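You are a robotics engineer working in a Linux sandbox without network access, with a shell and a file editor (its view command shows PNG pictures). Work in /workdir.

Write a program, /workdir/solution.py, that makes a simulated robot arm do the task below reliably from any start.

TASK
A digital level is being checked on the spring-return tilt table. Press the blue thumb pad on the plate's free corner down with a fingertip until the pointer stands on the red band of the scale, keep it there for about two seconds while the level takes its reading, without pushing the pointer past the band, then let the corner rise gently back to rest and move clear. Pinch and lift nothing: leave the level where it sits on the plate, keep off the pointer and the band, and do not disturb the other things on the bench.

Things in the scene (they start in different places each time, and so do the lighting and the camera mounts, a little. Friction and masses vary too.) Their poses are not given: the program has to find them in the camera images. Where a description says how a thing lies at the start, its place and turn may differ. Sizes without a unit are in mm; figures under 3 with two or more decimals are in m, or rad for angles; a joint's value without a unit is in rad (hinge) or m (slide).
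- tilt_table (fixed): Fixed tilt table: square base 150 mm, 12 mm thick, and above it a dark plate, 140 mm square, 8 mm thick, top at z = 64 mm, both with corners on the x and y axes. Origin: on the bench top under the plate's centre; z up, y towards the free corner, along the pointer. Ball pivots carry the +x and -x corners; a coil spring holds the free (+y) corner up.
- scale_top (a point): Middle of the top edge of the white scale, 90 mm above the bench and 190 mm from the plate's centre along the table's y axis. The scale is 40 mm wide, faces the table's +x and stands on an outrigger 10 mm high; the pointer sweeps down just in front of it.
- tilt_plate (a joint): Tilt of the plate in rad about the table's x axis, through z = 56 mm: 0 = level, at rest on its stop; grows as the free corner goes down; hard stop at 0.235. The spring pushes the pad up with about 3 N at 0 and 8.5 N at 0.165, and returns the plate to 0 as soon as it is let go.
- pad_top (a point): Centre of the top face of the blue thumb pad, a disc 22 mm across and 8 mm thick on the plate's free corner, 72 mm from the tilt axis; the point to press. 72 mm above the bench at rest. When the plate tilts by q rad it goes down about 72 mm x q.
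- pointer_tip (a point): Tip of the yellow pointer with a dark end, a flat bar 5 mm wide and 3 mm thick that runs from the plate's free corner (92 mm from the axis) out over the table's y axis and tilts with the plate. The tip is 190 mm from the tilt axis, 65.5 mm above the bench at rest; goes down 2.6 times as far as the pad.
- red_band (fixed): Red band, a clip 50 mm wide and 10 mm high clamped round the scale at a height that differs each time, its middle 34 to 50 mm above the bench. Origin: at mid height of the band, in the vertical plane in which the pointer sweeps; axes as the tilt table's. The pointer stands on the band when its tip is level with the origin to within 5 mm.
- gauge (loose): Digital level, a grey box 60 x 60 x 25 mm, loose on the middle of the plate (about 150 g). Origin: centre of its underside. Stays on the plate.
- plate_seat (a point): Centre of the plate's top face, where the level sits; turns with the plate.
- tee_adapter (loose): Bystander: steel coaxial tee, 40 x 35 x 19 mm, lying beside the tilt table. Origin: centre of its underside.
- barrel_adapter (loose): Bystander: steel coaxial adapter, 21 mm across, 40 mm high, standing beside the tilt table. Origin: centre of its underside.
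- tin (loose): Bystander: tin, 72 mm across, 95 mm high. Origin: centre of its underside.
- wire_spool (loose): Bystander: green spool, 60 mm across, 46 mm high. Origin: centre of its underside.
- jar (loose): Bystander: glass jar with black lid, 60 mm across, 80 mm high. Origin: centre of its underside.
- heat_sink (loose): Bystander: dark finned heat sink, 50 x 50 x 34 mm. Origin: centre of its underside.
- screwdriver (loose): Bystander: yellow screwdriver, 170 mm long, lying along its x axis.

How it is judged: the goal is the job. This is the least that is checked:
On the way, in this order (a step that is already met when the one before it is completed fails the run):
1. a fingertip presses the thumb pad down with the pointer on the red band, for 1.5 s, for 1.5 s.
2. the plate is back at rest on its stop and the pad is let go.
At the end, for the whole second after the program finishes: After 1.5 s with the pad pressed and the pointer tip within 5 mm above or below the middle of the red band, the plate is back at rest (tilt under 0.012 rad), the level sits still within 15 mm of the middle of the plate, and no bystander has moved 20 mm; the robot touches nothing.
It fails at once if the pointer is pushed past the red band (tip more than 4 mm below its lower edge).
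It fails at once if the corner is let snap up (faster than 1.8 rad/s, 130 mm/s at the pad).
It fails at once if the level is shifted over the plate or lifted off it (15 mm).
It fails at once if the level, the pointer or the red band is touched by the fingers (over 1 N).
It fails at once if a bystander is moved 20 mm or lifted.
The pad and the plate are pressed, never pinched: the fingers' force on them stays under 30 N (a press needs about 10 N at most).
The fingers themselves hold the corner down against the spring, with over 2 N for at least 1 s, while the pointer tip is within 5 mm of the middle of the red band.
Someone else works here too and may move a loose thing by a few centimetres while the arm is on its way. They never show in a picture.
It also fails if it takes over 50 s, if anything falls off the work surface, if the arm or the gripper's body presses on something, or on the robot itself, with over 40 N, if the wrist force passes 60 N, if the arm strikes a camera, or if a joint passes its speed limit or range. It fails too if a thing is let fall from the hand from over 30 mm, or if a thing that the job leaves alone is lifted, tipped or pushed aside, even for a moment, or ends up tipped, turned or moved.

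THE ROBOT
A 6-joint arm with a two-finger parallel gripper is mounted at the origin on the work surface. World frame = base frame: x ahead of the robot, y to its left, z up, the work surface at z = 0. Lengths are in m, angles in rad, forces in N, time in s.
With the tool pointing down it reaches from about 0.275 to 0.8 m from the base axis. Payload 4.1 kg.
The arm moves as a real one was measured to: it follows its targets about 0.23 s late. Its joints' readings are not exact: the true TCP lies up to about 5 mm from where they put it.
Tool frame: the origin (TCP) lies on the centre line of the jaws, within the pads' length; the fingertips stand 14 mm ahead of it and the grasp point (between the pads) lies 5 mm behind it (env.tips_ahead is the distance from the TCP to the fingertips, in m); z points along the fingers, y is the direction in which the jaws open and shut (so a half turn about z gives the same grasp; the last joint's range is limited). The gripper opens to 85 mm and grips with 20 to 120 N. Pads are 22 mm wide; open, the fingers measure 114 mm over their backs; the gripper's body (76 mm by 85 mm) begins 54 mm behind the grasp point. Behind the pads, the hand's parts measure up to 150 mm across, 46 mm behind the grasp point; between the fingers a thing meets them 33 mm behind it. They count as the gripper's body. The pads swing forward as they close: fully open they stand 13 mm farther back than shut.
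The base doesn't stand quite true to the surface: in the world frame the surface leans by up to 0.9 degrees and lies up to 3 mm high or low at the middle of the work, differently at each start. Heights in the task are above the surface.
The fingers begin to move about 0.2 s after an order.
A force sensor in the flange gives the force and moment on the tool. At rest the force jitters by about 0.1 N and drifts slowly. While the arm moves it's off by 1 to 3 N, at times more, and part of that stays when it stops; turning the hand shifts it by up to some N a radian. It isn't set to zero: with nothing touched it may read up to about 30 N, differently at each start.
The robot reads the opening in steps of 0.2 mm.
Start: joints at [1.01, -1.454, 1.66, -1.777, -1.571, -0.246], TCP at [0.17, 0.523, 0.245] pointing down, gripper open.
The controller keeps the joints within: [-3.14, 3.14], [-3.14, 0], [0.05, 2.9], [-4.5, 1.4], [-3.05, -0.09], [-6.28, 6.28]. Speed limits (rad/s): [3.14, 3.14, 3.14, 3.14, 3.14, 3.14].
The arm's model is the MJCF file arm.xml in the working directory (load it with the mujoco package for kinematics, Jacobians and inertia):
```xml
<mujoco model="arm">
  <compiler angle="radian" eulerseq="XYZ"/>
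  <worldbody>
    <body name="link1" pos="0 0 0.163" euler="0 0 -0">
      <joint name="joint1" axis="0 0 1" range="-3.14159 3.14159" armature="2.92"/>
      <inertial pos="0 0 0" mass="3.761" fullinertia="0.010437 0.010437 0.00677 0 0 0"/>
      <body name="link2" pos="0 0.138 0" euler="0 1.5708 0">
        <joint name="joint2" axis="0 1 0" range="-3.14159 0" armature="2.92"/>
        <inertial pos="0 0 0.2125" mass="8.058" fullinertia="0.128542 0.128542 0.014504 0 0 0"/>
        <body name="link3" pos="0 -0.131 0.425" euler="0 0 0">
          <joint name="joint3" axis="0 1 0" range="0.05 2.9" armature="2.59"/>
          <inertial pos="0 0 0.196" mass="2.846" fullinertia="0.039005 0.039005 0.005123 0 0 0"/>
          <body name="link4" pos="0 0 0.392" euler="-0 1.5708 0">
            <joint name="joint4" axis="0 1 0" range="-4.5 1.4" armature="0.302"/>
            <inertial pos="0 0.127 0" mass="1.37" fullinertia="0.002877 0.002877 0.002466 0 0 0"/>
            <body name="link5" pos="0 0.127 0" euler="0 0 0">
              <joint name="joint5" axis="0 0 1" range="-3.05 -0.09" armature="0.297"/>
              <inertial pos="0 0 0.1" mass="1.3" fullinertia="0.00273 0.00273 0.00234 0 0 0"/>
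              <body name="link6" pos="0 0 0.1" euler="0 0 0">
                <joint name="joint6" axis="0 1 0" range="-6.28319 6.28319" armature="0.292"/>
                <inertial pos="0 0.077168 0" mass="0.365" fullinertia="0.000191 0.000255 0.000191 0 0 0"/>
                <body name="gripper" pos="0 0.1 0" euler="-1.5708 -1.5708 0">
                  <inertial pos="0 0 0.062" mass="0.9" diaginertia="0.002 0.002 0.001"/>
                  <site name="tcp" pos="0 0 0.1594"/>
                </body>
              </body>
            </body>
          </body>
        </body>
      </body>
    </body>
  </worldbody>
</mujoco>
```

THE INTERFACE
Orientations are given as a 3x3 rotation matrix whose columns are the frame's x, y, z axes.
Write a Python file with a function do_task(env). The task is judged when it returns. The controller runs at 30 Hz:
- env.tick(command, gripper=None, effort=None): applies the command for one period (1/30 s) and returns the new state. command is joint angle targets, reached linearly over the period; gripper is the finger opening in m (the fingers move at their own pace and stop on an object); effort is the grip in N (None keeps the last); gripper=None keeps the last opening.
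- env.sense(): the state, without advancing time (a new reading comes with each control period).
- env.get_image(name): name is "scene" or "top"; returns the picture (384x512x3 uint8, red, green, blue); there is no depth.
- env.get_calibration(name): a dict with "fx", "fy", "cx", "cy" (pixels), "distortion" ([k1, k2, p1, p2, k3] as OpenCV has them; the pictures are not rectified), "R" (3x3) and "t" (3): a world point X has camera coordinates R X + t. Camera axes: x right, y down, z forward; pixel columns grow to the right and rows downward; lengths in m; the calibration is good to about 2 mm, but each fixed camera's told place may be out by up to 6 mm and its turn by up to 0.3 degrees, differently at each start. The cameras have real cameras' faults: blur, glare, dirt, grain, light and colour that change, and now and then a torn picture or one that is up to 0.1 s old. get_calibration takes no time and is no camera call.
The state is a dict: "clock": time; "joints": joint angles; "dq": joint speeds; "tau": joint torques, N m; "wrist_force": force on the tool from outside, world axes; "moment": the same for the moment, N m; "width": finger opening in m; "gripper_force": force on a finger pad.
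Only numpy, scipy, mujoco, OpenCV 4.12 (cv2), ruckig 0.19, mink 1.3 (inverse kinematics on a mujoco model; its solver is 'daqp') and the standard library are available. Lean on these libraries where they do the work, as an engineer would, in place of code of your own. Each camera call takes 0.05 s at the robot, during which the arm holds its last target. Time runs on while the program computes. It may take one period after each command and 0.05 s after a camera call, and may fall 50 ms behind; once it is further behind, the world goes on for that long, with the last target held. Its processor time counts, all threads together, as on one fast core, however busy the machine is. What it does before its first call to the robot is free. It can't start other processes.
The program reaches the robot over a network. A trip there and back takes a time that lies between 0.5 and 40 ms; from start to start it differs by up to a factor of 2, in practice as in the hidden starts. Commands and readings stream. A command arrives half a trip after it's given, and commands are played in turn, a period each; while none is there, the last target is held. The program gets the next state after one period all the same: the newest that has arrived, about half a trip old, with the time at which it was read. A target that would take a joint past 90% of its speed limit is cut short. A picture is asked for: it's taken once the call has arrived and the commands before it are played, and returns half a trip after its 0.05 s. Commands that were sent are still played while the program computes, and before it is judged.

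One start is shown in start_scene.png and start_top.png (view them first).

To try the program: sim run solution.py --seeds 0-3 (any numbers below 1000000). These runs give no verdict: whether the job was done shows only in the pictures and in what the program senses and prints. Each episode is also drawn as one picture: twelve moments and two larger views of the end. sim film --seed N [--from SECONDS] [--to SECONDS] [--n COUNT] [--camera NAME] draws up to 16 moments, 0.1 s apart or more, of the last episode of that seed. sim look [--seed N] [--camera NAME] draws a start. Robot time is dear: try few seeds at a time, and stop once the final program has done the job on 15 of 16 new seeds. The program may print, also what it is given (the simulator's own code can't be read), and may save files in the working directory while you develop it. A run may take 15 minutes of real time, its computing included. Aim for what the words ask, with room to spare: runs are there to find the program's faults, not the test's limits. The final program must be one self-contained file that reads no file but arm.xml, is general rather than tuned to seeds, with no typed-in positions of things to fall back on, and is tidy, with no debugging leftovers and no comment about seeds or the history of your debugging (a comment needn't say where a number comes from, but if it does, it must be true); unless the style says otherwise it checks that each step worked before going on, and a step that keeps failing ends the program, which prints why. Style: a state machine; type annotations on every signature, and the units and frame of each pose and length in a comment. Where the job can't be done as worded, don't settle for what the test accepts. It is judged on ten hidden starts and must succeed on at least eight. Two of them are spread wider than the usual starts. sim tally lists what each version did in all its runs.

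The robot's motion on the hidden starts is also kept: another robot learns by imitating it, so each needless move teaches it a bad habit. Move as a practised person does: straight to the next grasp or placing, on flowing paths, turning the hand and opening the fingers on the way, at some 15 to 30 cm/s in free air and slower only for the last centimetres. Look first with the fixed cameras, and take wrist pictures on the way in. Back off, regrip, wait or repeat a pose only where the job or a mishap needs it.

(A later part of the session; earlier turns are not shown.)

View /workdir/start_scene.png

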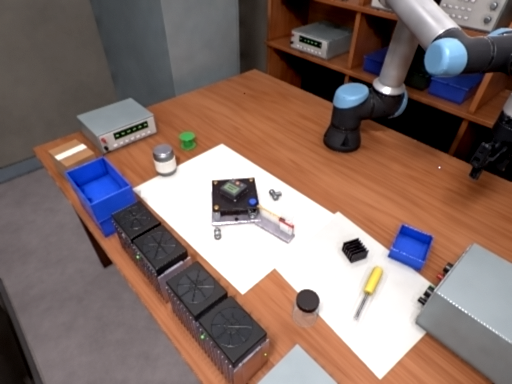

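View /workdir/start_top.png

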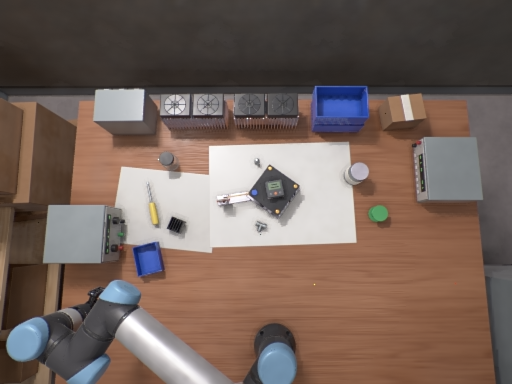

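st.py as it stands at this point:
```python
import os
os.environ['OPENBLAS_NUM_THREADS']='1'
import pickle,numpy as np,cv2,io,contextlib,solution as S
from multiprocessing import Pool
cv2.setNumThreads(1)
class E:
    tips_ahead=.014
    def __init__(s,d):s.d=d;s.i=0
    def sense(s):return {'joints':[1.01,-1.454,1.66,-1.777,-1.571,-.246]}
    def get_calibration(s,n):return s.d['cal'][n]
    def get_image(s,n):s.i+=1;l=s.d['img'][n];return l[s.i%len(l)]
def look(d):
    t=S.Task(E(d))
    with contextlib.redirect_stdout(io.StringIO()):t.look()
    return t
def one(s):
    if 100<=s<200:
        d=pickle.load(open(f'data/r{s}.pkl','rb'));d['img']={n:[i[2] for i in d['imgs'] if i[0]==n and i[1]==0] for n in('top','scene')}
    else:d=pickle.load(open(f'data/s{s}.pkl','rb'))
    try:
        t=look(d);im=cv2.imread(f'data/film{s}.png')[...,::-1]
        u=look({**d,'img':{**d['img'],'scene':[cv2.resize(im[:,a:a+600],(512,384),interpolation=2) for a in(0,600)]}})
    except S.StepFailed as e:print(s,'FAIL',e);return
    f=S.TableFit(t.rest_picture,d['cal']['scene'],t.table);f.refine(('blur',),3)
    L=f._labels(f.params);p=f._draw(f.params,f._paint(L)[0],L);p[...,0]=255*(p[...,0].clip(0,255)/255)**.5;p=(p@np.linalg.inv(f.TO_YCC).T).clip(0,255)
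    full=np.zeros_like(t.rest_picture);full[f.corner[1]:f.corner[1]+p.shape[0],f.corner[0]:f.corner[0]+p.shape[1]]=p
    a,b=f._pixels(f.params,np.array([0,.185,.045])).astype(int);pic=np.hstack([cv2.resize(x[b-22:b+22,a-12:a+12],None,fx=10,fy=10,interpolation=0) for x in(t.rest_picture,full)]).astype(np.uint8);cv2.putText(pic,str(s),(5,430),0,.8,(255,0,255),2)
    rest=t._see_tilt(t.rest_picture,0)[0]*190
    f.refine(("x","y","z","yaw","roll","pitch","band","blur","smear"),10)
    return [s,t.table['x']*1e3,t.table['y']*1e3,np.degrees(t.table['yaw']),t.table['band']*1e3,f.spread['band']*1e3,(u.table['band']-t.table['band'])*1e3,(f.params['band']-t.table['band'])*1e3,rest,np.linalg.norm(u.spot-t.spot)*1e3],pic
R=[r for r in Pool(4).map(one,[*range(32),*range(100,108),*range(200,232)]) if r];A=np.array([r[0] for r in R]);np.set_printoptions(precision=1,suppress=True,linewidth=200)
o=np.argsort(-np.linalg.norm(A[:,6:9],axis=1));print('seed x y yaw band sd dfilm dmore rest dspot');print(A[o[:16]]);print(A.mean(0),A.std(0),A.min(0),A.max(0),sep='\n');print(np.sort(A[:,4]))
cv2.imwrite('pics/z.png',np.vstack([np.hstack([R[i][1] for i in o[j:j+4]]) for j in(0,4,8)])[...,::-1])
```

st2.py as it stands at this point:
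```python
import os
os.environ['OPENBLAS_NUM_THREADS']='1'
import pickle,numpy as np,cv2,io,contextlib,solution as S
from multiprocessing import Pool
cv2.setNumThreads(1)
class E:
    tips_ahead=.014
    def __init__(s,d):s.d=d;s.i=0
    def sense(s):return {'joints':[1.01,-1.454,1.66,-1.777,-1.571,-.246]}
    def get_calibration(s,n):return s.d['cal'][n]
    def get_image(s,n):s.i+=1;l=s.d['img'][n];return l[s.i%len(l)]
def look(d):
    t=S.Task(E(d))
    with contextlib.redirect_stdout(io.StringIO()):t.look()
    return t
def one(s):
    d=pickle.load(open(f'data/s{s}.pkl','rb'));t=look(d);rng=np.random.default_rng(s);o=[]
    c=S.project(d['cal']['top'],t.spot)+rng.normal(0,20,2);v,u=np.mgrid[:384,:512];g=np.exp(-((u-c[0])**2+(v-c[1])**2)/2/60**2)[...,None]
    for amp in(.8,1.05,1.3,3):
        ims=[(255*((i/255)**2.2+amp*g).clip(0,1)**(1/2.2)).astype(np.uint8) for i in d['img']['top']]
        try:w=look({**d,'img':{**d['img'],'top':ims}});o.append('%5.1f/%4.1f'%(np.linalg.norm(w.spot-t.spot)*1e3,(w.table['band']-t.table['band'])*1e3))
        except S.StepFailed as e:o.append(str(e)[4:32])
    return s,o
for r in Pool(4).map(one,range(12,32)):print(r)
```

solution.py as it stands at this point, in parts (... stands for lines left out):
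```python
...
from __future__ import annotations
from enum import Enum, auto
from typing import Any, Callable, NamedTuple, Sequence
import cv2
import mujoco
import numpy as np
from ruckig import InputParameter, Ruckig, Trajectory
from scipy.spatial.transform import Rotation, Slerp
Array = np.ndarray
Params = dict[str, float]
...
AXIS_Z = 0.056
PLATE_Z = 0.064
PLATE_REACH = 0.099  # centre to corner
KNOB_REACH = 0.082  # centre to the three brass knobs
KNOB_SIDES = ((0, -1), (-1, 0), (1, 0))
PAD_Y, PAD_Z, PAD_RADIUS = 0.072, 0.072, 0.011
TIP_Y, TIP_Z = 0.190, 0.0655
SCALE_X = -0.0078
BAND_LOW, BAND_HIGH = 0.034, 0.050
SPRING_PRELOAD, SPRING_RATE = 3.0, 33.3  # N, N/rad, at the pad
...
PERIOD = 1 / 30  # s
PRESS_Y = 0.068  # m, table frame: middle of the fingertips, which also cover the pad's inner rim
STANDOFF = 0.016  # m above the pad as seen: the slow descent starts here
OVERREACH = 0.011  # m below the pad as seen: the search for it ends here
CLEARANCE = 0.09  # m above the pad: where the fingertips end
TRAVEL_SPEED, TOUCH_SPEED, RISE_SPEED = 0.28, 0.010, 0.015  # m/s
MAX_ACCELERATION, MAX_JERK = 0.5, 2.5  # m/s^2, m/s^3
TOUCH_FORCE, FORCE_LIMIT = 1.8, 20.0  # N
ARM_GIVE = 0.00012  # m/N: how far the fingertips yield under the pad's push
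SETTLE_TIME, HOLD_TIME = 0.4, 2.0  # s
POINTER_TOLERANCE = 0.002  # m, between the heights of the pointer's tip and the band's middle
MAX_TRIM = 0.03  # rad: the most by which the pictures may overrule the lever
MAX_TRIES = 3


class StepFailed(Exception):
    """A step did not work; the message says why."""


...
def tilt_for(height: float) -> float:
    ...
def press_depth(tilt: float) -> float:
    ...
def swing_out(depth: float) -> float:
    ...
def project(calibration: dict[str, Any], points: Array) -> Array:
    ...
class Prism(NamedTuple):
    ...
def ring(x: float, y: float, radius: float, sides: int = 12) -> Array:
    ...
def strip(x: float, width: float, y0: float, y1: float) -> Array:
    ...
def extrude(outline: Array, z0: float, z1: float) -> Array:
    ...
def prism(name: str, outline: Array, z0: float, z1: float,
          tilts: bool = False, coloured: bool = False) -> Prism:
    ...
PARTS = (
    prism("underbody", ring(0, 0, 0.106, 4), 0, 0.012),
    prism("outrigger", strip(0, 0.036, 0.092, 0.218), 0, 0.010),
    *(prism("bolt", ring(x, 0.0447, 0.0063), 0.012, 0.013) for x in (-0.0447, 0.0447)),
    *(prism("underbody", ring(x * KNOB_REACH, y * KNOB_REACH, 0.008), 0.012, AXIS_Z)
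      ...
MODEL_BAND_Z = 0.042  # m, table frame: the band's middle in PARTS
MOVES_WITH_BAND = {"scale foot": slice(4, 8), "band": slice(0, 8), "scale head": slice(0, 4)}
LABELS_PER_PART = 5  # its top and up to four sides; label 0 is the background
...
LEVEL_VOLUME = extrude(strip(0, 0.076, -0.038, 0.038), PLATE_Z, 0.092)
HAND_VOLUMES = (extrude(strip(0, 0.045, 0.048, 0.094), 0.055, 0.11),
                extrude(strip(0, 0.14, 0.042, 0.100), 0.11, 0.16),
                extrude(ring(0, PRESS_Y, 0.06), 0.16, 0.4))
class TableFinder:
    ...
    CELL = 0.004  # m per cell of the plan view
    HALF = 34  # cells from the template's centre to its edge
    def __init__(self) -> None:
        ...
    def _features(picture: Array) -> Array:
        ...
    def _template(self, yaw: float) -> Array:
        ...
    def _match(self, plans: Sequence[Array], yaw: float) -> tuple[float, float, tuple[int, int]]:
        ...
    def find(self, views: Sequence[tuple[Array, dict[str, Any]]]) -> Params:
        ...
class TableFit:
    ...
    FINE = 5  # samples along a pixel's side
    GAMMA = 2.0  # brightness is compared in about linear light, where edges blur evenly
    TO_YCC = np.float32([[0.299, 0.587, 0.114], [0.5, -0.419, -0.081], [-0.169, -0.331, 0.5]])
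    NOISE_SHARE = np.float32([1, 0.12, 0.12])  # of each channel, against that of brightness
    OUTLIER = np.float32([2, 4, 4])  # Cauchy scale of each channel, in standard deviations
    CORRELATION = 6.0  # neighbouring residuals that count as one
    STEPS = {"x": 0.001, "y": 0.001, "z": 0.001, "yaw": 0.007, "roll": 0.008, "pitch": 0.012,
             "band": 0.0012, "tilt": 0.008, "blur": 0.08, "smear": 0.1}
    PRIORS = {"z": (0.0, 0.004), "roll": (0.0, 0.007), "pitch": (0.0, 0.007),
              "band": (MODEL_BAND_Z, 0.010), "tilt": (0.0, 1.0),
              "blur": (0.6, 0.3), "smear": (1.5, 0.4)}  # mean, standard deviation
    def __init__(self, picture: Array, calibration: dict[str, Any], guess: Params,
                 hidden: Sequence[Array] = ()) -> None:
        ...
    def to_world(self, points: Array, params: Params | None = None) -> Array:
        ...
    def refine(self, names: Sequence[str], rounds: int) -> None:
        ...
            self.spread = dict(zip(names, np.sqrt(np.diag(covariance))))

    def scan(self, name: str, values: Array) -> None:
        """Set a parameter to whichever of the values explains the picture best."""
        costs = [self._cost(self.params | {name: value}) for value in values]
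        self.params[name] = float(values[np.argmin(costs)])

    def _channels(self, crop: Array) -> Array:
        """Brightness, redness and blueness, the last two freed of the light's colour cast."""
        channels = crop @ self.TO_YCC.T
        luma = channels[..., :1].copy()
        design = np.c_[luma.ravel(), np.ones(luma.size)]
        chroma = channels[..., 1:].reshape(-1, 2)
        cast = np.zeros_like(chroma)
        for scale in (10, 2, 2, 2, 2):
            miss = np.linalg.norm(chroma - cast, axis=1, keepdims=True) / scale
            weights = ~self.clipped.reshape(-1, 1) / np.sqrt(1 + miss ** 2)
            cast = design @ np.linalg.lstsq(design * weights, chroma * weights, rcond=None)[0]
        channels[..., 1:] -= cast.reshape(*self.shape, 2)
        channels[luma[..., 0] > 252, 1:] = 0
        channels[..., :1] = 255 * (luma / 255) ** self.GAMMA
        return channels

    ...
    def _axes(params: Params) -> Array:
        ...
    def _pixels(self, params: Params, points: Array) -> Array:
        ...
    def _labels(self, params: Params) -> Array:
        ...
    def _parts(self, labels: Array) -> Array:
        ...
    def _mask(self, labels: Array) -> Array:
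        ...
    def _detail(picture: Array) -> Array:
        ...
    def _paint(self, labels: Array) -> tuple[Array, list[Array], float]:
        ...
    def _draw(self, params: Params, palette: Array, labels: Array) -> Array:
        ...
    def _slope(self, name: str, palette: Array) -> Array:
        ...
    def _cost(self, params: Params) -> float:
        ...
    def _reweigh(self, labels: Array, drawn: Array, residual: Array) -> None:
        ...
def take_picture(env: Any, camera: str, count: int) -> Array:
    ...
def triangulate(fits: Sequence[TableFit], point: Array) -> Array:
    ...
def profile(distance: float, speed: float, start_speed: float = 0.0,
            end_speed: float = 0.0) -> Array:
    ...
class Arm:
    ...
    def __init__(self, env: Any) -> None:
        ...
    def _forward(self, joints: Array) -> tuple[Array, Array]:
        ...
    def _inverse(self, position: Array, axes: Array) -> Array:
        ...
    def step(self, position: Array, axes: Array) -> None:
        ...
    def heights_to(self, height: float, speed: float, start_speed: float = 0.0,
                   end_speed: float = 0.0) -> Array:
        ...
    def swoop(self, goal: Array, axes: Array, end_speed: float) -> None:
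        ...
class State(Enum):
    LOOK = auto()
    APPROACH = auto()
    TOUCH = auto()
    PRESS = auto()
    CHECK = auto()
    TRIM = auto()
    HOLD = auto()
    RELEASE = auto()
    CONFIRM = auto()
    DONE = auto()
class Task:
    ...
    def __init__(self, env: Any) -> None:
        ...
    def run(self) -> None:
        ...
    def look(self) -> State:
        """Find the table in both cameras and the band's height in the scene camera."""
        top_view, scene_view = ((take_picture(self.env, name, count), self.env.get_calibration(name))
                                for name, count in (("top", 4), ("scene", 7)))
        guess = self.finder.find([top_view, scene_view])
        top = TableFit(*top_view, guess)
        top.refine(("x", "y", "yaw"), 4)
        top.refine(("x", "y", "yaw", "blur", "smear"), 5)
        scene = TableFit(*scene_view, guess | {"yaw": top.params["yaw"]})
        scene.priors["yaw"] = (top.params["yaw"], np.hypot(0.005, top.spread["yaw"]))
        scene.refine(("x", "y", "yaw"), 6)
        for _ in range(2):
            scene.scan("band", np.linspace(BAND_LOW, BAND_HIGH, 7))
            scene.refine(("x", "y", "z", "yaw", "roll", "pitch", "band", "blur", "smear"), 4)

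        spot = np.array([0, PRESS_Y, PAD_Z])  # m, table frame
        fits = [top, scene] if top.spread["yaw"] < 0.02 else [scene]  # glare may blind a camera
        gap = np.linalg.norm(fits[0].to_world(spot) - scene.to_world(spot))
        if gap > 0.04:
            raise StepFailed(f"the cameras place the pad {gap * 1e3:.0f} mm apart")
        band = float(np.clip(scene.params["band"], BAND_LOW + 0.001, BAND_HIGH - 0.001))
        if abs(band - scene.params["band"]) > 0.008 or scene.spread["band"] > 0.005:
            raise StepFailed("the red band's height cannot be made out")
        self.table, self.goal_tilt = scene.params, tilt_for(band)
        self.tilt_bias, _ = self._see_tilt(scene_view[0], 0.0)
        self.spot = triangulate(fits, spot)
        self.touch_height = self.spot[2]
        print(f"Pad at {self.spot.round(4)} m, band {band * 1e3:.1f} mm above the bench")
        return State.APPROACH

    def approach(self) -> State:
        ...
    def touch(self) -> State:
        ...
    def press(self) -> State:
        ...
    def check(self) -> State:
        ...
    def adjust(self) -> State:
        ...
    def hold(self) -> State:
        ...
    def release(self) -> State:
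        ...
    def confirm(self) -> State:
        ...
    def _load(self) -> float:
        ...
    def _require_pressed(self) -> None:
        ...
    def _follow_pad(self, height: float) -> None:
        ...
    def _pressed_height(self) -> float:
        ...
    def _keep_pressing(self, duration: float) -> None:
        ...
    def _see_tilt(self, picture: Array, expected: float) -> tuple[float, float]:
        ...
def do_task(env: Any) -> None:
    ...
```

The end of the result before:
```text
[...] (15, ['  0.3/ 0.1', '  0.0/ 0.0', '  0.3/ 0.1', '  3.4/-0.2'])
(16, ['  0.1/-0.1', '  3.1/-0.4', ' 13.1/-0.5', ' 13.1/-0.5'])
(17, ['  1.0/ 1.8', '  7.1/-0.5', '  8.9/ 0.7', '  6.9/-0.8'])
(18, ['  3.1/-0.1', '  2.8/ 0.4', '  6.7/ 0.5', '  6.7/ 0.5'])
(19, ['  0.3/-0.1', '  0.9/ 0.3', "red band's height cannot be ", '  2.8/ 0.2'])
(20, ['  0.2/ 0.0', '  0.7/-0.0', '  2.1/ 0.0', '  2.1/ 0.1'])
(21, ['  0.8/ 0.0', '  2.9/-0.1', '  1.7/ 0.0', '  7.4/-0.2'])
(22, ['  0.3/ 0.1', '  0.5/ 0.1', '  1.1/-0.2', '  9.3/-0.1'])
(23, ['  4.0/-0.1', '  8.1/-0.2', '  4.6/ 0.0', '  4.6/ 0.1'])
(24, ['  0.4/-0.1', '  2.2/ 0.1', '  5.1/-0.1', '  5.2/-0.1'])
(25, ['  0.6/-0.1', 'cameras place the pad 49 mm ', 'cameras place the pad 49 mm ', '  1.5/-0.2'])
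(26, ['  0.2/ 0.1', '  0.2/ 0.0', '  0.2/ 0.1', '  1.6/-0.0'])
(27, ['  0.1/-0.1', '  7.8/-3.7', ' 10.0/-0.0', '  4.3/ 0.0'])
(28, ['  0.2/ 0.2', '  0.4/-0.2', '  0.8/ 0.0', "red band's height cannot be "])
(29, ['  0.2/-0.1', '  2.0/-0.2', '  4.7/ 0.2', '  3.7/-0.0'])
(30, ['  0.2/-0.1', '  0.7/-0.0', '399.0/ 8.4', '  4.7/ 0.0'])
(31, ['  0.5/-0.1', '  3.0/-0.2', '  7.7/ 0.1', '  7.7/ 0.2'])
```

```bash
cd /workdir; python - <<'E'
t=open('solution.py').read()
def rep(a,b):
    global t
    assert a in t,a
    t=t.replace(a,b)
rep('''    def _channels(''','''    def hue(self, name: str) -> Array:
        """Mean redness and blueness of the picture where the model puts the named part."""
        parts = (self._labels(self.params).astype(int) - 1) // LABELS_PER_PART
        pixels = self.pixel_of_sample[parts == [part.name for part in PARTS].index(name)]
        return self.observed.reshape(-1, 3)[pixels, 1:].sum(0) / max(len(pixels), 1)

    def _channels(''')
rep('''        guess = self.finder.find([top_view, scene_view])
''','''        # Glare in one camera can mislead the search, so later tries use each camera alone.
        searches = ([top_view, scene_view], [scene_view], [top_view])
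        guess = self.finder.find(searches[self.tries[State.LOOK] - 1])
''')
rep('''        scene = TableFit(*scene_view, guess | {"yaw": top.params["yaw"]})
        scene.priors["yaw"] = (top.params["yaw"], np.hypot(0.005, top.spread["yaw"]))
        scene.refine(("x", "y", "yaw"), 6)
''','''        scene = TableFit(*scene_view, guess)
        top_is_clear = top.spread["yaw"] < 0.02 and top.hue("pad")[1] > MIN_HUE
        if top_is_clear:
            scene.params["yaw"] = top.params["yaw"]
            scene.priors["yaw"] = (top.params["yaw"], np.hypot(0.005, top.spread["yaw"]))
        scene.refine(("x", "y", "yaw"), 8 if top_is_clear else 24)
''')
rep('''[top, scene] if top.spread["yaw"] < 0.02 else [scene]  # glare may blind a camera''',"[top, scene] if top_is_clear else [scene]")
rep("gap > 0.04","gap > 0.035")
rep('''        spot = np.array([0, PRESS_Y''','''        if min(scene.hue("pad")[1], scene.hue("band")[0]) < MIN_HUE:
            raise StepFailed("the blue pad or the red band does not show in the scene camera")
        spot = np.array([0, PRESS_Y''')
rep("MAX_TRIES = 3","MIN_HUE = 1.5  # levels of 255: the least colour that counts as red or blue\nMAX_TRIES = 3")
rep("# Motion.","# Motion and checks.")
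open('solution.py','w').write(t)
E
python st2.py
sed -n '1,/^    return t/p' st.py > st3.py; cat >> st3.py <<'E'
h0=S.TableFit.hue;H=[]
def h(s,n):r=h0(s,n);H.append(r[int(n=='pad')]);return r
S.TableFit.hue=h
t0=S.triangulate
def tr(f,p):H.append(1e3*np.linalg.norm(f[0].to_world(p)-f[-1].to_world(p)));return t0(f,p)
S.triangulate=tr
def one(s):
    if 100<=s<200:
        d=pickle.load(open(f'data/r{s}.pkl','rb'));d['img']={n:[i[2] for i in d['imgs'] if i[0]==n and i[1]==0] for n in('top','scene')}
    else:d=pickle.load(open(f'data/s{s}.pkl','rb'))
    H.clear()
    try:t=look(d)
    except S.StepFailed as e:print(s,e,H);return
    return [s,*H,t.table['band']*1e3]
A=np.array([r for r in Pool(4).map(one,[*range(32),*range(100,108),*range(200,232)]) if r]);np.set_printoptions(precision=1,suppress=True,linewidth=200)
for c in(1,2,3):print(A[np.argsort(A[:,c])[:4]])
print(A[:,4].max(),np.sort(A[:,5]))
E
python st3.py
```

```text
(12, ['  0.5/-1.1', 'blue pad or the red band doe', 'tilt table is not in sight (', 'tilt table is not in sight ('])
(13, ['  0.1/ 0.2', '  0.2/-0.0', '  0.1/ 0.1', 'tilt table is not in sight ('])
(14, ['  1.8/ 0.1', 'tilt table is not in sight (', 'tilt table is not in sight (', 'tilt table is not in sight ('])
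(15, ['  0.2/ 0.1', '  2.7/ 0.2', 'tilt table is not in sight (', 'tilt table is not in sight ('])
(16, ['  0.1/-0.1', 'blue pad or the red band doe', 'blue pad or the red band doe', 'tilt table is not in sight ('])
(17, ['  0.1/-0.1', 'tilt table is not in sight (', 'blue pad or the red band doe', 'tilt table is not in sight ('])
(18, ['  2.8/-0.1', 'blue pad or the red band doe', 'blue pad or the red band doe', 'blue pad or the red band doe'])
(19, ['  0.2/ 0.3', 'blue pad or the red band doe', 'blue pad or the red band doe', 'tilt table is not in sight ('])
(20, ['  0.2/-0.0', 'tilt table is not in sight (', 'tilt table is not in sight (', 'tilt table is not in sight ('])
(21, ['  0.1/-0.0', '  9.4/-0.1', 'blue pad or the red band doe', 'blue pad or the red band doe'])
(22, ['  0.3/-0.3', '  5.7/-0.4', 'blue pad or the red band doe', 'tilt table is not in sight ('])
(23, ['tilt table is not in sight (', 'tilt table is not in sight (', 'tilt table is not in sight (', 'tilt table is not in sight ('])
(24, ['  0.4/ 0.1', 'blue pad or the red band doe', 'tilt table is not in sight (', 'tilt table is not in sight ('])
(25, ['tilt table is not in sight (', 'tilt table is not in sight (', 'tilt table is not in sight (', 'tilt table is not in sight ('])
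(26, ['  0.1/ 0.1', '  0.1/-0.0', '  0.1/-0.0', 'tilt table is not in sight ('])
(27, ['  0.1/ 0.4', 'tilt table is not in sight (', 'tilt table is not in sight (', 'tilt table is not in sight ('])
(28, ['  0.2/ 0.3', '  1.9/ 0.3', 'tilt table is not in sight (', 'tilt table is not in sight ('])
(29, ['  0.2/-0.2', 'tilt table is not in sight (', 'blue pad or the red band doe', 'blue pad or the red band doe'])
(30, ['  0.2/-0.1', 'tilt table is not in sight (', 'tilt table is not in sight (', 'tilt table is not in sight ('])
(31, ['  7.8/ 0.1', 'blue pad or the red band doe', 'tilt table is not in sight (', 'tilt table is not in sight ('])
203 the blue pad or the red band does not show in the scene camera [np.float32(37.606976), np.float32(7.605387), np.float32(0.0)]
[[ 11.    1.8  29.    6.8   7.4  32.2]
 [225.    9.4  30.   15.    7.7  39. ]
 [  0.   13.5  27.5   8.6  16.6  44.3]
 [211.   14.2  29.2  11.4   4.5  50.4]]
[[  8.   28.3   3.1  18.4   4.8  42.9]
 [219.   35.4   3.2  10.4   4.7  36.6]
 [ 21.   31.1  11.1   5.2  10.1  41.8]
 [223.   25.9  12.4   7.7   4.7  42.5]]
[[209.   34.9  15.1   1.9   6.7  46.5]
 [ 21.   31.1  11.1   5.2  10.1  41.8]
 [214.   38.3  17.2   5.5   8.7  50.4]
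 [104.   33.8  17.7   5.7   7.1  48.2]]
27.59026151082308 [32.2 32.8 34.  34.  35.  35.9 36.6 36.8 37.1 37.6 37.7 39.  39.  39.3 39.7 39.8 39.8 40.2 40.5 40.6 41.1 41.3 41.6 41.7 41.8 42.  42.1 42.2 42.5 42.7 42.9 43.3 43.7 43.9 44.  44.1 44.2 44.3 44.5
 44.8 45.  45.1 45.7 46.  46.1 46.2 46.4 46.5 46.5 46.7 47.  47.4 47.7 47.7 47.7 47.8 47.9 47.9 48.1 48.1 48.2 48.2 48.3 48.4 48.9 50.  50.2 50.4 50.4 50.4 50.8]
```

```bash
cd /workdir; for f in st.py st2.py st3.py; do python - $f <<'E'
import sys
t=open(sys.argv[1]).read()
t=t.replace("    with contextlib.redirect_stdout(io.StringIO()):t.look()\n","""    for i in(1,2,3):
        t.tries[S.State.LOOK]=i
        try:
            with contextlib.redirect_stdout(io.StringIO()):t.look()
            break
        except S.StepFailed:
            if i==3:raise
    t.rest_picture=S.take_picture(t.env,'scene',7)
""")
open(sys.argv[1],'w').write(t)
E
done
cat >> st3.py <<'E'
o=np.argsort(-A[:,4]);print(A[o[:5]]);T=[]
for s in [209,*[int(x) for x in A[o[:4],0] if not 100<=x<200][:2]]:
    d=pickle.load(open(f'data/s{s}.pkl','rb'));F=[]
    S.triangulate=lambda f,p:(F.extend(f),t0(f,p))[1]
    look(d);r=[]
    for f,n in zip(F,('top','scene')):
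        print(s,n,{k:round(float(v)*1e3,1) for k,v in f.params.items()})
        u,v=f._pixels(f.params,np.array([0,.07,.04])).astype(int)-55;im=cv2.resize(np.mean(d['img'][n],0)[v:v+110,u:u+110],None,fx=6,fy=6,interpolation=2).clip(0,255).astype(np.uint8)
        for p in S.PARTS:
            if p.name in('plate','pad','band'):
                c=p.corners+([0,0,f.params['band']-.042] if p.name=='band' else 0)
                for x in (f._pixels(f.params,c[len(c)//2:])-[u,v]+.5)*6:cv2.circle(im,tuple(x.astype(int)),1,(0,255,0),-1)
        r.append(im)
    T.append(np.vstack(r))
cv2.imwrite('pics/z.png',np.hstack(T)[...,::-1])
E
python st2.py; python st3.py
```

View /workdir/pics/z.png

```text
(12, ['  0.5/-1.1', '  1.6/-1.1', '  1.6/-0.2', '  1.6/-0.2'])
(13, ['  0.1/-0.1', '  0.1/ 0.1', '  0.1/-0.1', '  4.3/ 0.0'])
(14, ['  3.0/ 0.0', '  3.0/ 0.1', '  3.0/ 0.1', '  3.0/ 0.1'])
(15, ['  0.3/ 0.0', '  2.7/ 0.1', '  2.9/ 0.3', '  3.1/ 0.3'])
(16, ['  0.1/ 0.1', ' 11.1/-0.5', ' 11.1/-0.4', ' 11.1/-0.4'])
(17, ['  1.0/ 2.4', '  7.0/ 0.2', '  7.0/ 0.2', '  7.0/ 0.2'])
(18, ['  2.8/ 0.2', '  2.9/ 0.7', '  2.8/ 0.3', '  2.8/ 0.3'])
(19, ['  0.2/ 0.3', '  4.8/ 0.1', '  3.8/-18.5', '  4.9/ 0.4'])
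(20, ['  0.2/-0.1', '  2.4/-1.3', '  2.4/-1.3', '  2.4/-1.3'])
(21, ['  0.7/-0.1', '  9.5/-0.1', '  9.4/-0.1', '  9.3/ 0.0'])
(22, ['  0.3/-0.1', '  5.8/-0.2', '  5.8/-0.2', '  5.7/-0.2'])
(23, ['  4.0/-0.1', '  4.5/ 0.0', '  4.6/ 0.2', '  4.6/ 0.2'])
(24, ['  0.4/-0.1', '  4.0/-0.0', '  4.1/-0.0', '  4.1/-0.0'])
(25, ['  1.3/-0.3', '  1.4/ 0.0', '  1.4/ 0.0', '  1.4/-0.0'])
(26, ['  0.1/ 0.0', '  0.1/ 0.2', '  0.1/-0.0', ' 12.9/ 0.2'])
(27, ['  0.1/-0.1', '  4.3/ 1.1', '  4.3/ 1.4', '  4.4/ 1.1'])
(28, ['  0.2/ 0.1', '  2.0/ 0.3', '  2.0/ 0.3', '  2.1/ 0.6'])
(29, ['  0.2/ 0.0', '  3.4/-0.0', '  3.4/ 0.2', '  3.4/ 0.1'])
(30, ['  0.2/-0.1', '  4.7/ 0.1', '  4.6/-0.1', '  4.7/ 0.2'])
(31, ['  7.8/ 0.0', '  7.8/ 0.0', '  7.8/-0.0', '  7.8/-0.0'])
203 the blue pad or the red band does not show in the scene camera [np.float32(37.71891), np.float32(7.91739), np.float32(0.0), np.float32(37.46321), np.float32(7.8492284), np.float32(0.0), np.float32(37.720165), np.float32(7.3547883), np.float32(0.0)]
[[ 11.    1.7  29.    6.8   4.9  32. ]
 [225.    9.4  29.8  15.    7.5  39.1]
 [  0.   13.5  27.6   8.6  15.6  44.2]
 [211.   14.2  29.2  11.4   4.5  50.4]]
[[  8.   28.4   3.1  18.4   4.6  42.9]
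 [219.   35.4   3.4  10.6   5.9  37.2]
 [ 21.   31.1  11.1   5.2  10.2  41.8]
 [223.   25.9  12.4   7.7   4.7  42.5]]
[[209.   34.9  15.1   1.9   6.7  46.5]
 [ 21.   31.1  11.1   5.2  10.2  41.8]
 [214.   38.3  17.2   5.5   8.7  50.4]
 [104.   33.8  17.6   5.7   6.8  48.4]]
26.02843059798721 [32.  33.3 33.8 34.  35.1 35.9 36.8 37.2 37.3 37.6 37.6 39.  39.1 39.3 39.6 39.8 39.8 39.9 40.1 40.5 40.6 41.6 41.6 41.7 41.8 41.9 41.9 42.2 42.5 42.7 42.9 43.6 43.7 43.8 44.1 44.2 44.2 44.4 44.5
 44.6 44.9 45.4 45.7 46.  46.1 46.2 46.3 46.4 46.5 46.7 46.7 47.3 47.5 47.6 47.7 47.7 47.8 47.9 48.  48.1 48.2 48.4 48.4 48.5 48.7 50.  50.2 50.4 50.4 50.4 50.8]
[[103.   23.6  28.3  17.4  26.   39.8]
 [105.   25.4  35.8  22.2  20.9  47.8]
 [  1.   39.9  26.5  13.9  16.3  47.7]
 [  0.   13.5  27.6   8.6  15.6  44.2]
 [ 31.   33.3  28.1  10.5  14.1  35.1]]
209 top {'z': 0.0, 'roll': 0.0, 'pitch': 0.0, 'band': 42.0, 'tilt': 0.0, 'blur': 414.3, 'smear': 1123.7, 'x': 577.8, 'y': -39.7, 'yaw': -490.8}
209 scene {'z': 1.8, 'roll': -8.4, 'pitch': 7.9, 'band': 46.5, 'tilt': 0.0, 'blur': 566.3, 'smear': 2369.8, 'x': 574.2, 'y': -34.2, 'yaw': -488.0}
1 top {'z': 0.0, 'roll': 0.0, 'pitch': 0.0, 'band': 42.0, 'tilt': 0.0, 'blur': 529.4, 'smear': 1117.3, 'x': 607.5, 'y': -62.4, 'yaw': 445.9}
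1 scene {'z': -10.4, 'roll': 6.8, 'pitch': 6.6, 'band': 47.7, 'tilt': 0.0, 'blur': 522.3, 'smear': 2161.9, 'x': 611.9, 'y': -74.0, 'yaw': 451.0}
0 top {'z': 0.0, 'roll': 0.0, 'pitch': 0.0, 'band': 42.0, 'tilt': 0.0, 'blur': 527.7, 'smear': 1151.3, 'x': 468.5, 'y': -15.9, 'yaw': -488.3}
0 scene {'z': 0.3, 'roll': 2.0, 'pitch': -2.9, 'band': 44.2, 'tilt': 0.0, 'blur': 674.1, 'smear': 2096.2, 'x': 454.4, 'y': -21.7, 'yaw': -487.3}
```

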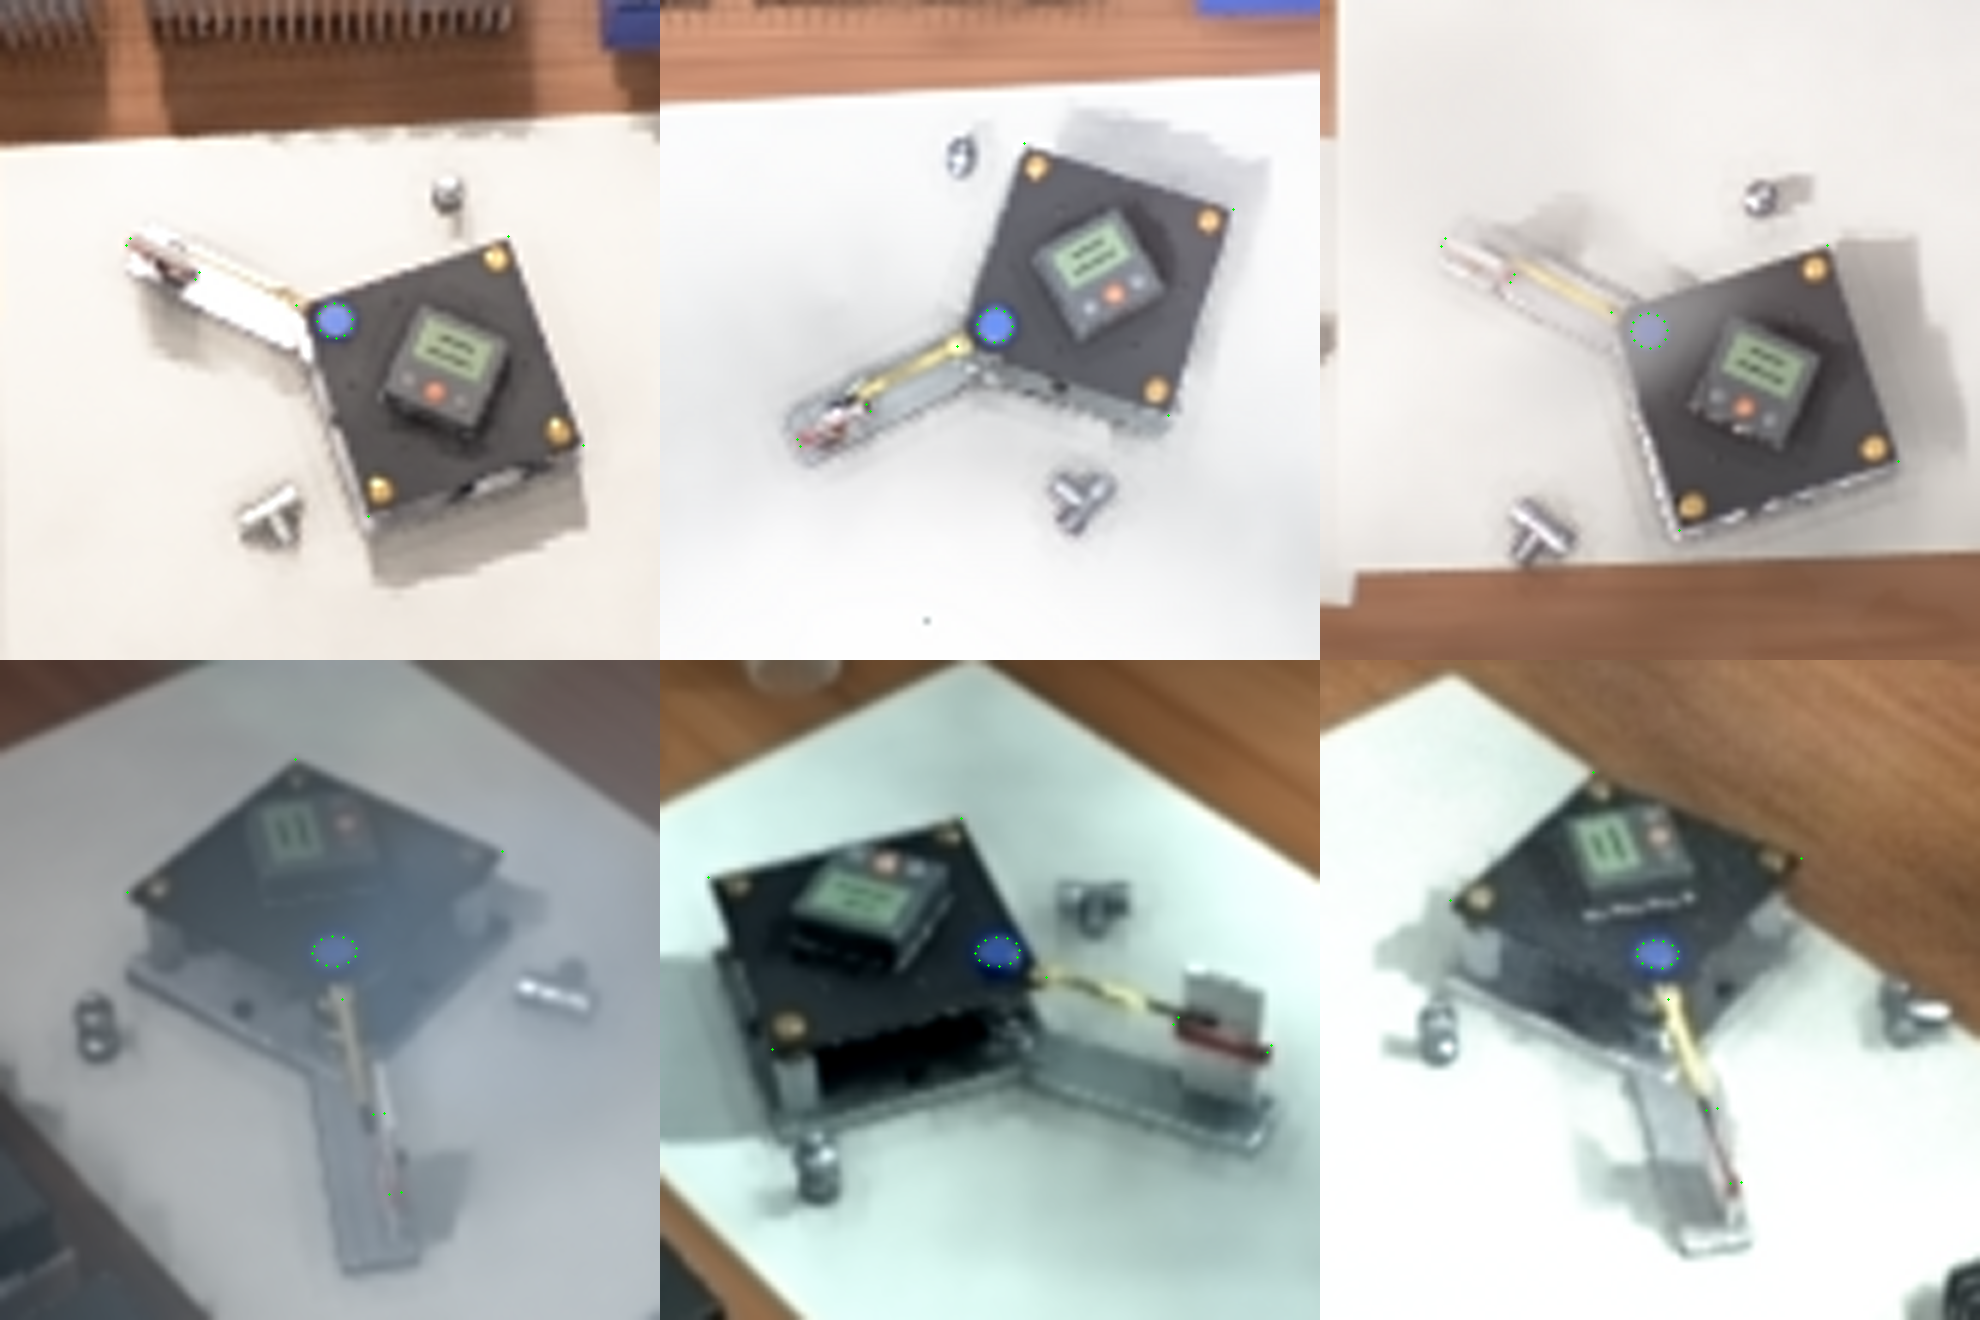

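```bash
cd /workdir; python - <<'E'
t=open('solution.py').read()
def rep(a,b):
    global t
    assert a in t,a
    t=t.replace(a,b)
rep('''        scene.refine(("x", "y", "yaw"), 8 if top_is_clear else 24)
''','''        else:
            for _ in range(2):
                scene.refine(("x", "y", "yaw"), 8)
                scene.scan("yaw", scene.params["yaw"] + np.linspace(-0.12, 0.12, 17))
        scene.refine(("x", "y", "yaw"), 10)
''')
rep("gap > 0.035","gap > 0.045");rep("MIN_HUE = 1.5","MIN_HUE = 1.0")
rep('abs(band - scene.params["band"]) > 0.008','abs(band - scene.params["band"]) > 0.005')
open('solution.py','w').write(t)
E
python st2.py; sed -n '/^class State/,$p' solution.py; awk 'length>100' solution.py
```

```text
(12, ['  0.6/-0.2', '  1.6/ 0.3', '  1.5/-0.2', '  1.5/-0.2'])
(13, ['  0.1/-0.2', '  0.1/ 0.0', '  0.1/-0.1', '  4.3/-0.1'])
(14, ['  0.3/ 0.1', '  3.0/ 0.1', '  3.0/ 0.1', '  3.0/ 0.1'])
(15, ['  0.2/ 0.2', '  2.8/ 0.0', '  2.9/ 0.5', '  3.2/ 0.2'])
(16, ['  0.1/ 0.1', ' 11.1/-0.2', ' 11.1/ 0.0', ' 11.1/ 0.0'])
(17, ['  1.0/ 1.1', '  6.9/-0.3', '  6.9/-0.3', '  6.9/-0.3'])
(18, ['  2.8/-0.2', '  2.7/ 0.1', '  2.8/-0.2', '  2.8/-0.2'])
(19, ['  0.4/-0.1', '  4.7/-0.0', '  1.6/-16.7', '  4.7/-0.4'])
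(20, ['  0.1/-0.2', '  2.3/-1.2', '  2.3/-1.2', '  2.3/-1.2'])
(21, ['  0.7/-0.1', '  9.4/-0.1', '  9.4/ 0.1', '  9.2/ 0.2'])
(22, ['  0.3/ 0.1', '  5.8/ 0.2', '  5.8/ 0.2', '  5.8/-0.1'])
(23, ['  4.0/-0.2', '  4.6/-0.0', '  4.6/-0.2', '  4.6/-0.2'])
(24, ['  0.4/-0.1', '  4.0/-0.1', '  4.0/ 0.1', '  4.0/ 0.1'])
(25, ['  1.2/-0.5', '  1.5/-0.1', '  1.5/-0.1', '  1.4/-0.4'])
(26, ['  0.1/ 0.1', '  0.1/ 0.1', '  0.1/ 0.1', ' 13.1/ 0.3'])
(27, ['  0.1/-0.1', '  4.3/ 1.4', '  4.3/ 1.4', '  4.4/ 1.0'])
(28, ['  0.2/-0.1', '  2.0/ 0.3', '  2.0/ 0.3', '423.2/-7.5'])
(29, ['  0.2/-0.0', '  3.4/-0.1', '  3.4/ 0.0', '  3.4/ 0.1'])
(30, ['  0.2/-0.0', '  0.7/-0.0', '  4.4/-0.3', '  4.7/ 0.1'])
(31, ['  7.8/ 0.1', '  7.8/ 0.1', '  7.7/ 0.2', '  7.7/ 0.2'])
class State(Enum):
    LOOK = auto()
    APPROACH = auto()
    TOUCH = auto()
    PRESS = auto()
    CHECK = auto()
    TRIM = auto()
    HOLD = auto()
    RELEASE = auto()
    CONFIRM = auto()
    DONE = auto()


class Task:
    """The state machine: each step checks its result and returns the next state."""

    def __init__(self, env: Any) -> None:
        self.env = env
        self.finder = TableFinder()
        self.arm = Arm(env)
        self.tries = {state: 0 for state in State}
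        self.table: Params = {}  # at rest, as the scene camera has it (see TableFit)
        self.tilt_bias = 0.0  # the tilt that the pictures show for the plate at rest; rad
        self.spot = np.zeros(3)  # where to press; m, world frame
        self.goal_tilt = 0.0  # rad
        self.trim = 0.0  # added to goal_tilt after a look at the pointer; rad
        self.touch_height = 0.0  # of the fingertips on the pad at rest, as read; m, world frame
        self.free_force = 0.0  # the reading just before the touch; N
        self.held_since = 0.0  # s

    def run(self) -> None:
        steps: dict[State, Callable[[], State]] = {
            State.LOOK: self.look, State.APPROACH: self.approach, State.TOUCH: self.touch,
            State.PRESS: self.press, State.CHECK: self.check, State.TRIM: self.adjust,
            State.HOLD: self.hold, State.RELEASE: self.release, State.CONFIRM: self.confirm}
        state = State.LOOK
        while state is not State.DONE:
            self.tries[state] += 1
            try:
                state = steps[state]()
            except StepFailed as failure:
                if state is State.LOOK and self.tries[state] < MAX_TRIES:
                    continue
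                print(f"Giving up in {state.name}: {failure}")
                if state in (State.TOUCH, State.PRESS, State.CHECK, State.TRIM, State.HOLD):
                    self.release()
                return

    def look(self) -> State:
        """Find the table in both cameras and the band's height in the scene camera."""
        top_view, scene_view = ((take_picture(self.env, name, count), self.env.get_calibration(name))
                                for name, count in (("top", 4), ("scene", 7)))
        # Glare in one camera can mislead the search, so later tries use each camera alone.
        searches = ([top_view, scene_view], [scene_view], [top_view])
        guess = self.finder.find(searches[self.tries[State.LOOK] - 1])
        top = TableFit(*top_view, guess)
        top.refine(("x", "y", "yaw"), 4)
        top.refine(("x", "y", "yaw", "blur", "smear"), 5)
        scene = TableFit(*scene_view, guess)
        top_is_clear = top.spread["yaw"] < 0.02 and top.hue("pad")[1] > MIN_HUE
        if top_is_clear:
            scene.params["yaw"] = top.params["yaw"]
            scene.priors["yaw"] = (top.params["yaw"], np.hypot(0.005, top.spread["yaw"]))
        else:
            for _ in range(2):
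                scene.refine(("x", "y", "yaw"), 8)
                scene.scan("yaw", scene.params["yaw"] + np.linspace(-0.12, 0.12, 17))
        scene.refine(("x", "y", "yaw"), 10)
        for _ in range(2):
            scene.scan("band", np.linspace(BAND_LOW, BAND_HIGH, 7))
            scene.refine(("x", "y", "z", "yaw", "roll", "pitch", "band", "blur", "smear"), 4)

        if min(scene.hue("pad")[1], scene.hue("band")[0]) < MIN_HUE:
            raise StepFailed("the blue pad or the red band does not show in the scene camera")
        spot = np.array([0, PRESS_Y, PAD_Z])  # m, table frame
        fits = [top, scene] if top_is_clear else [scene]
        gap = np.linalg.norm(fits[0].to_world(spot) - scene.to_world(spot))
        if gap > 0.045:
            raise StepFailed(f"the cameras place the pad {gap * 1e3:.0f} mm apart")
        band = float(np.clip(scene.params["band"], BAND_LOW + 0.001, BAND_HIGH - 0.001))
        if abs(band - scene.params["band"]) > 0.005 or scene.spread["band"] > 0.005:
            raise StepFailed("the red band's height cannot be made out")
        self.table, self.goal_tilt = scene.params, tilt_for(band)
        self.tilt_bias, _ = self._see_tilt(scene_view[0], 0.0)
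        self.spot = triangulate(fits, spot)
        self.touch_height = self.spot[2]
        print(f"Pad at {self.spot.round(4)} m, band {band * 1e3:.1f} mm above the bench")
        return State.APPROACH

    def approach(self) -> State:
        """Fly to just above the pad, knuckles across the pointer and so clear of the level."""
        across = np.array([np.cos(self.table["yaw"]), np.sin(self.table["yaw"]), 0.0])
        if across @ self.arm.axes[:, 1] < 0:
            across = -across
        down = np.array([0.0, 0.0, -1.0])
        axes = np.column_stack([np.cross(across, down), across, down])  # world frame
        self.arm.swoop(self.spot - STANDOFF * down, axes, TOUCH_SPEED)
        if self.env.sense()["width"] > 0.005:
            raise StepFailed("the fingers did not shut")
        return State.TOUCH

    def touch(self) -> State:
        """Sink until the spring's preload shows as a step in the force."""
        arm = self.arm
        while arm.position[2] > self.spot[2] - OVERREACH:
            arm.step(arm.position - [0, 0, TOUCH_SPEED * PERIOD], arm.axes)
            self.free_force = float(np.median(arm.forces[-12:-6]))
            loads = np.array(arm.forces[-7:]) - self.free_force
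            if arm.heights[-1] < self.spot[2] + STANDOFF and loads[-2:].min() > TOUCH_FORCE:
                first = int(np.argmax(loads > TOUCH_FORCE / 2)) - len(loads)
                self.touch_height = arm.heights[first]
                return State.PRESS
        raise StepFailed("the fingertips did not meet the pad")

    def press(self) -> State:
        """Carry on down to the depth that should put the pointer on the band."""
        for height in self.arm.heights_to(self._pressed_height(), TOUCH_SPEED, -TOUCH_SPEED):
            self._follow_pad(height)
            if self._load() < TOUCH_FORCE / 2 and self.tries[State.PRESS] < MAX_TRIES:
                return State.TOUCH  # the step in the force was the sensor's noise
            self._require_pressed()
        return State.CHECK

    def check(self) -> State:
        """Let the arm catch up, then judge where the pointer stands by pictures and by depth."""
        self.held_since = self.env.sense()["clock"]
        self._keep_pressing(SETTLE_TIME)
        expected = self.goal_tilt + self.trim
        seen, spread = self._see_tilt(take_picture(self.env, "scene", 6), expected)
        depth_error, sight_error = 0.011, np.hypot(spread, 0.004)  # rad
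        trust = depth_error ** 2 / (depth_error ** 2 + sight_error ** 2)
        shortfall = self.goal_tilt - (expected + trust * (seen - expected))  # rad
        print(f"Pointer {shortfall * TIP_Y * 1e3:+.1f} mm from the band's middle (pictures alone "
              f"{(self.goal_tilt - seen) * TIP_Y * 1e3:+.1f} mm), pressing with {self._load():.1f} N")
        if abs(shortfall) * TIP_Y < POINTER_TOLERANCE * (2 if self.tries[State.TRIM] else 1):
            return State.HOLD
        if self.tries[State.CHECK] >= MAX_TRIES:
            raise StepFailed("the pointer does not settle on the band")
        self.trim = float(np.clip(self.trim + shortfall, -MAX_TRIM, MAX_TRIM))
        return State.TRIM

    def adjust(self) -> State:
        """Ease to the trimmed depth."""
        for height in self.arm.heights_to(self._pressed_height(), TOUCH_SPEED):
            self._follow_pad(height)
            self._require_pressed()
        return State.CHECK

    def hold(self) -> State:
        """Keep still while the level takes its reading."""
        self._keep_pressing(HOLD_TIME)
        return State.RELEASE

    def release(self) -> State:
        """Let the corner rise slowly to its stop, then speed away upwards."""
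        arm = self.arm
        for height in arm.heights_to(self.touch_height + 0.003, RISE_SPEED, end_speed=RISE_SPEED):
            self._follow_pad(height)
        for height in arm.heights_to(self.touch_height + CLEARANCE, TRAVEL_SPEED, RISE_SPEED):
            self._follow_pad(height)
        return State.CONFIRM

    def confirm(self) -> State:
        """See that the plate is back at rest."""
        tilt, _ = self._see_tilt(take_picture(self.env, "scene", 4), 0.0)
        if abs(tilt) > 0.03:
            raise StepFailed(f"the plate still seems tilted by {tilt:.3f} rad")
        print(f"Done: the plate is back at rest (tilt seen {tilt:+.3f} rad)")
        return State.DONE

    def _load(self) -> float:
        """Upward force of the pad on the fingertips (N)."""
        return float(np.median(self.arm.forces[-3:])) - self.free_force

    def _require_pressed(self) -> None:
        if not TOUCH_FORCE / 2 < self._load() < FORCE_LIMIT:
            raise StepFailed(f"the fingertips feel {self._load():.1f} N, which is not the spring")

    def _follow_pad(self, height: float) -> None:
        """Command a height (m, world frame) on the pad's arc, so that the fingertips do not drag."""
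        outward = np.array([-np.sin(self.table["yaw"]), np.cos(self.table["yaw"])])
        wanted = self.spot[:2] + outward * swing_out(self.touch_height - height)
        self.arm.step(np.r_[(wanted + self.arm.position[:2]) / 2, height], self.arm.axes)

    def _pressed_height(self) -> float:
        """Fingertip height (m, world frame) to command for the pointer to stand on the band."""
        tilt = self.goal_tilt + self.trim
        give = ARM_GIVE * (SPRING_PRELOAD + SPRING_RATE * tilt)
        return self.touch_height - press_depth(tilt) - give

    def _keep_pressing(self, duration: float) -> None:
        """Keep the pose until it has been held for a duration (s)."""
        while self.env.sense()["clock"] < self.held_since + duration:
            self._follow_pad(self.arm.position[2])
            self._require_pressed()

    def _see_tilt(self, picture: Array, expected: float) -> tuple[float, float]:
        """The plate's tilt in a scene picture, near an expected one, and its spread (all rad)."""
        fit = TableFit(picture, self.env.get_calibration("scene"),
                       self.table | {"tilt": expected}, HAND_VOLUMES)
        fit.refine(("blur",), 2)
        fit.scan("tilt", expected + np.linspace(-0.06, 0.06, 9))
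        fit.refine(("tilt",), 4)
        return fit.params["tilt"] - self.tilt_bias, fit.spread["tilt"]


def do_task(env: Any) -> None:
    cv2.setNumThreads(1)
    Task(env).run()
        top_view, scene_view = ((take_picture(self.env, name, count), self.env.get_calibration(name))
              f"{(self.goal_tilt - seen) * TIP_Y * 1e3:+.1f} mm), pressing with {self._load():.1f} N")
        """Command a height (m, world frame) on the pad's arc, so that the fingertips do not drag."""
```

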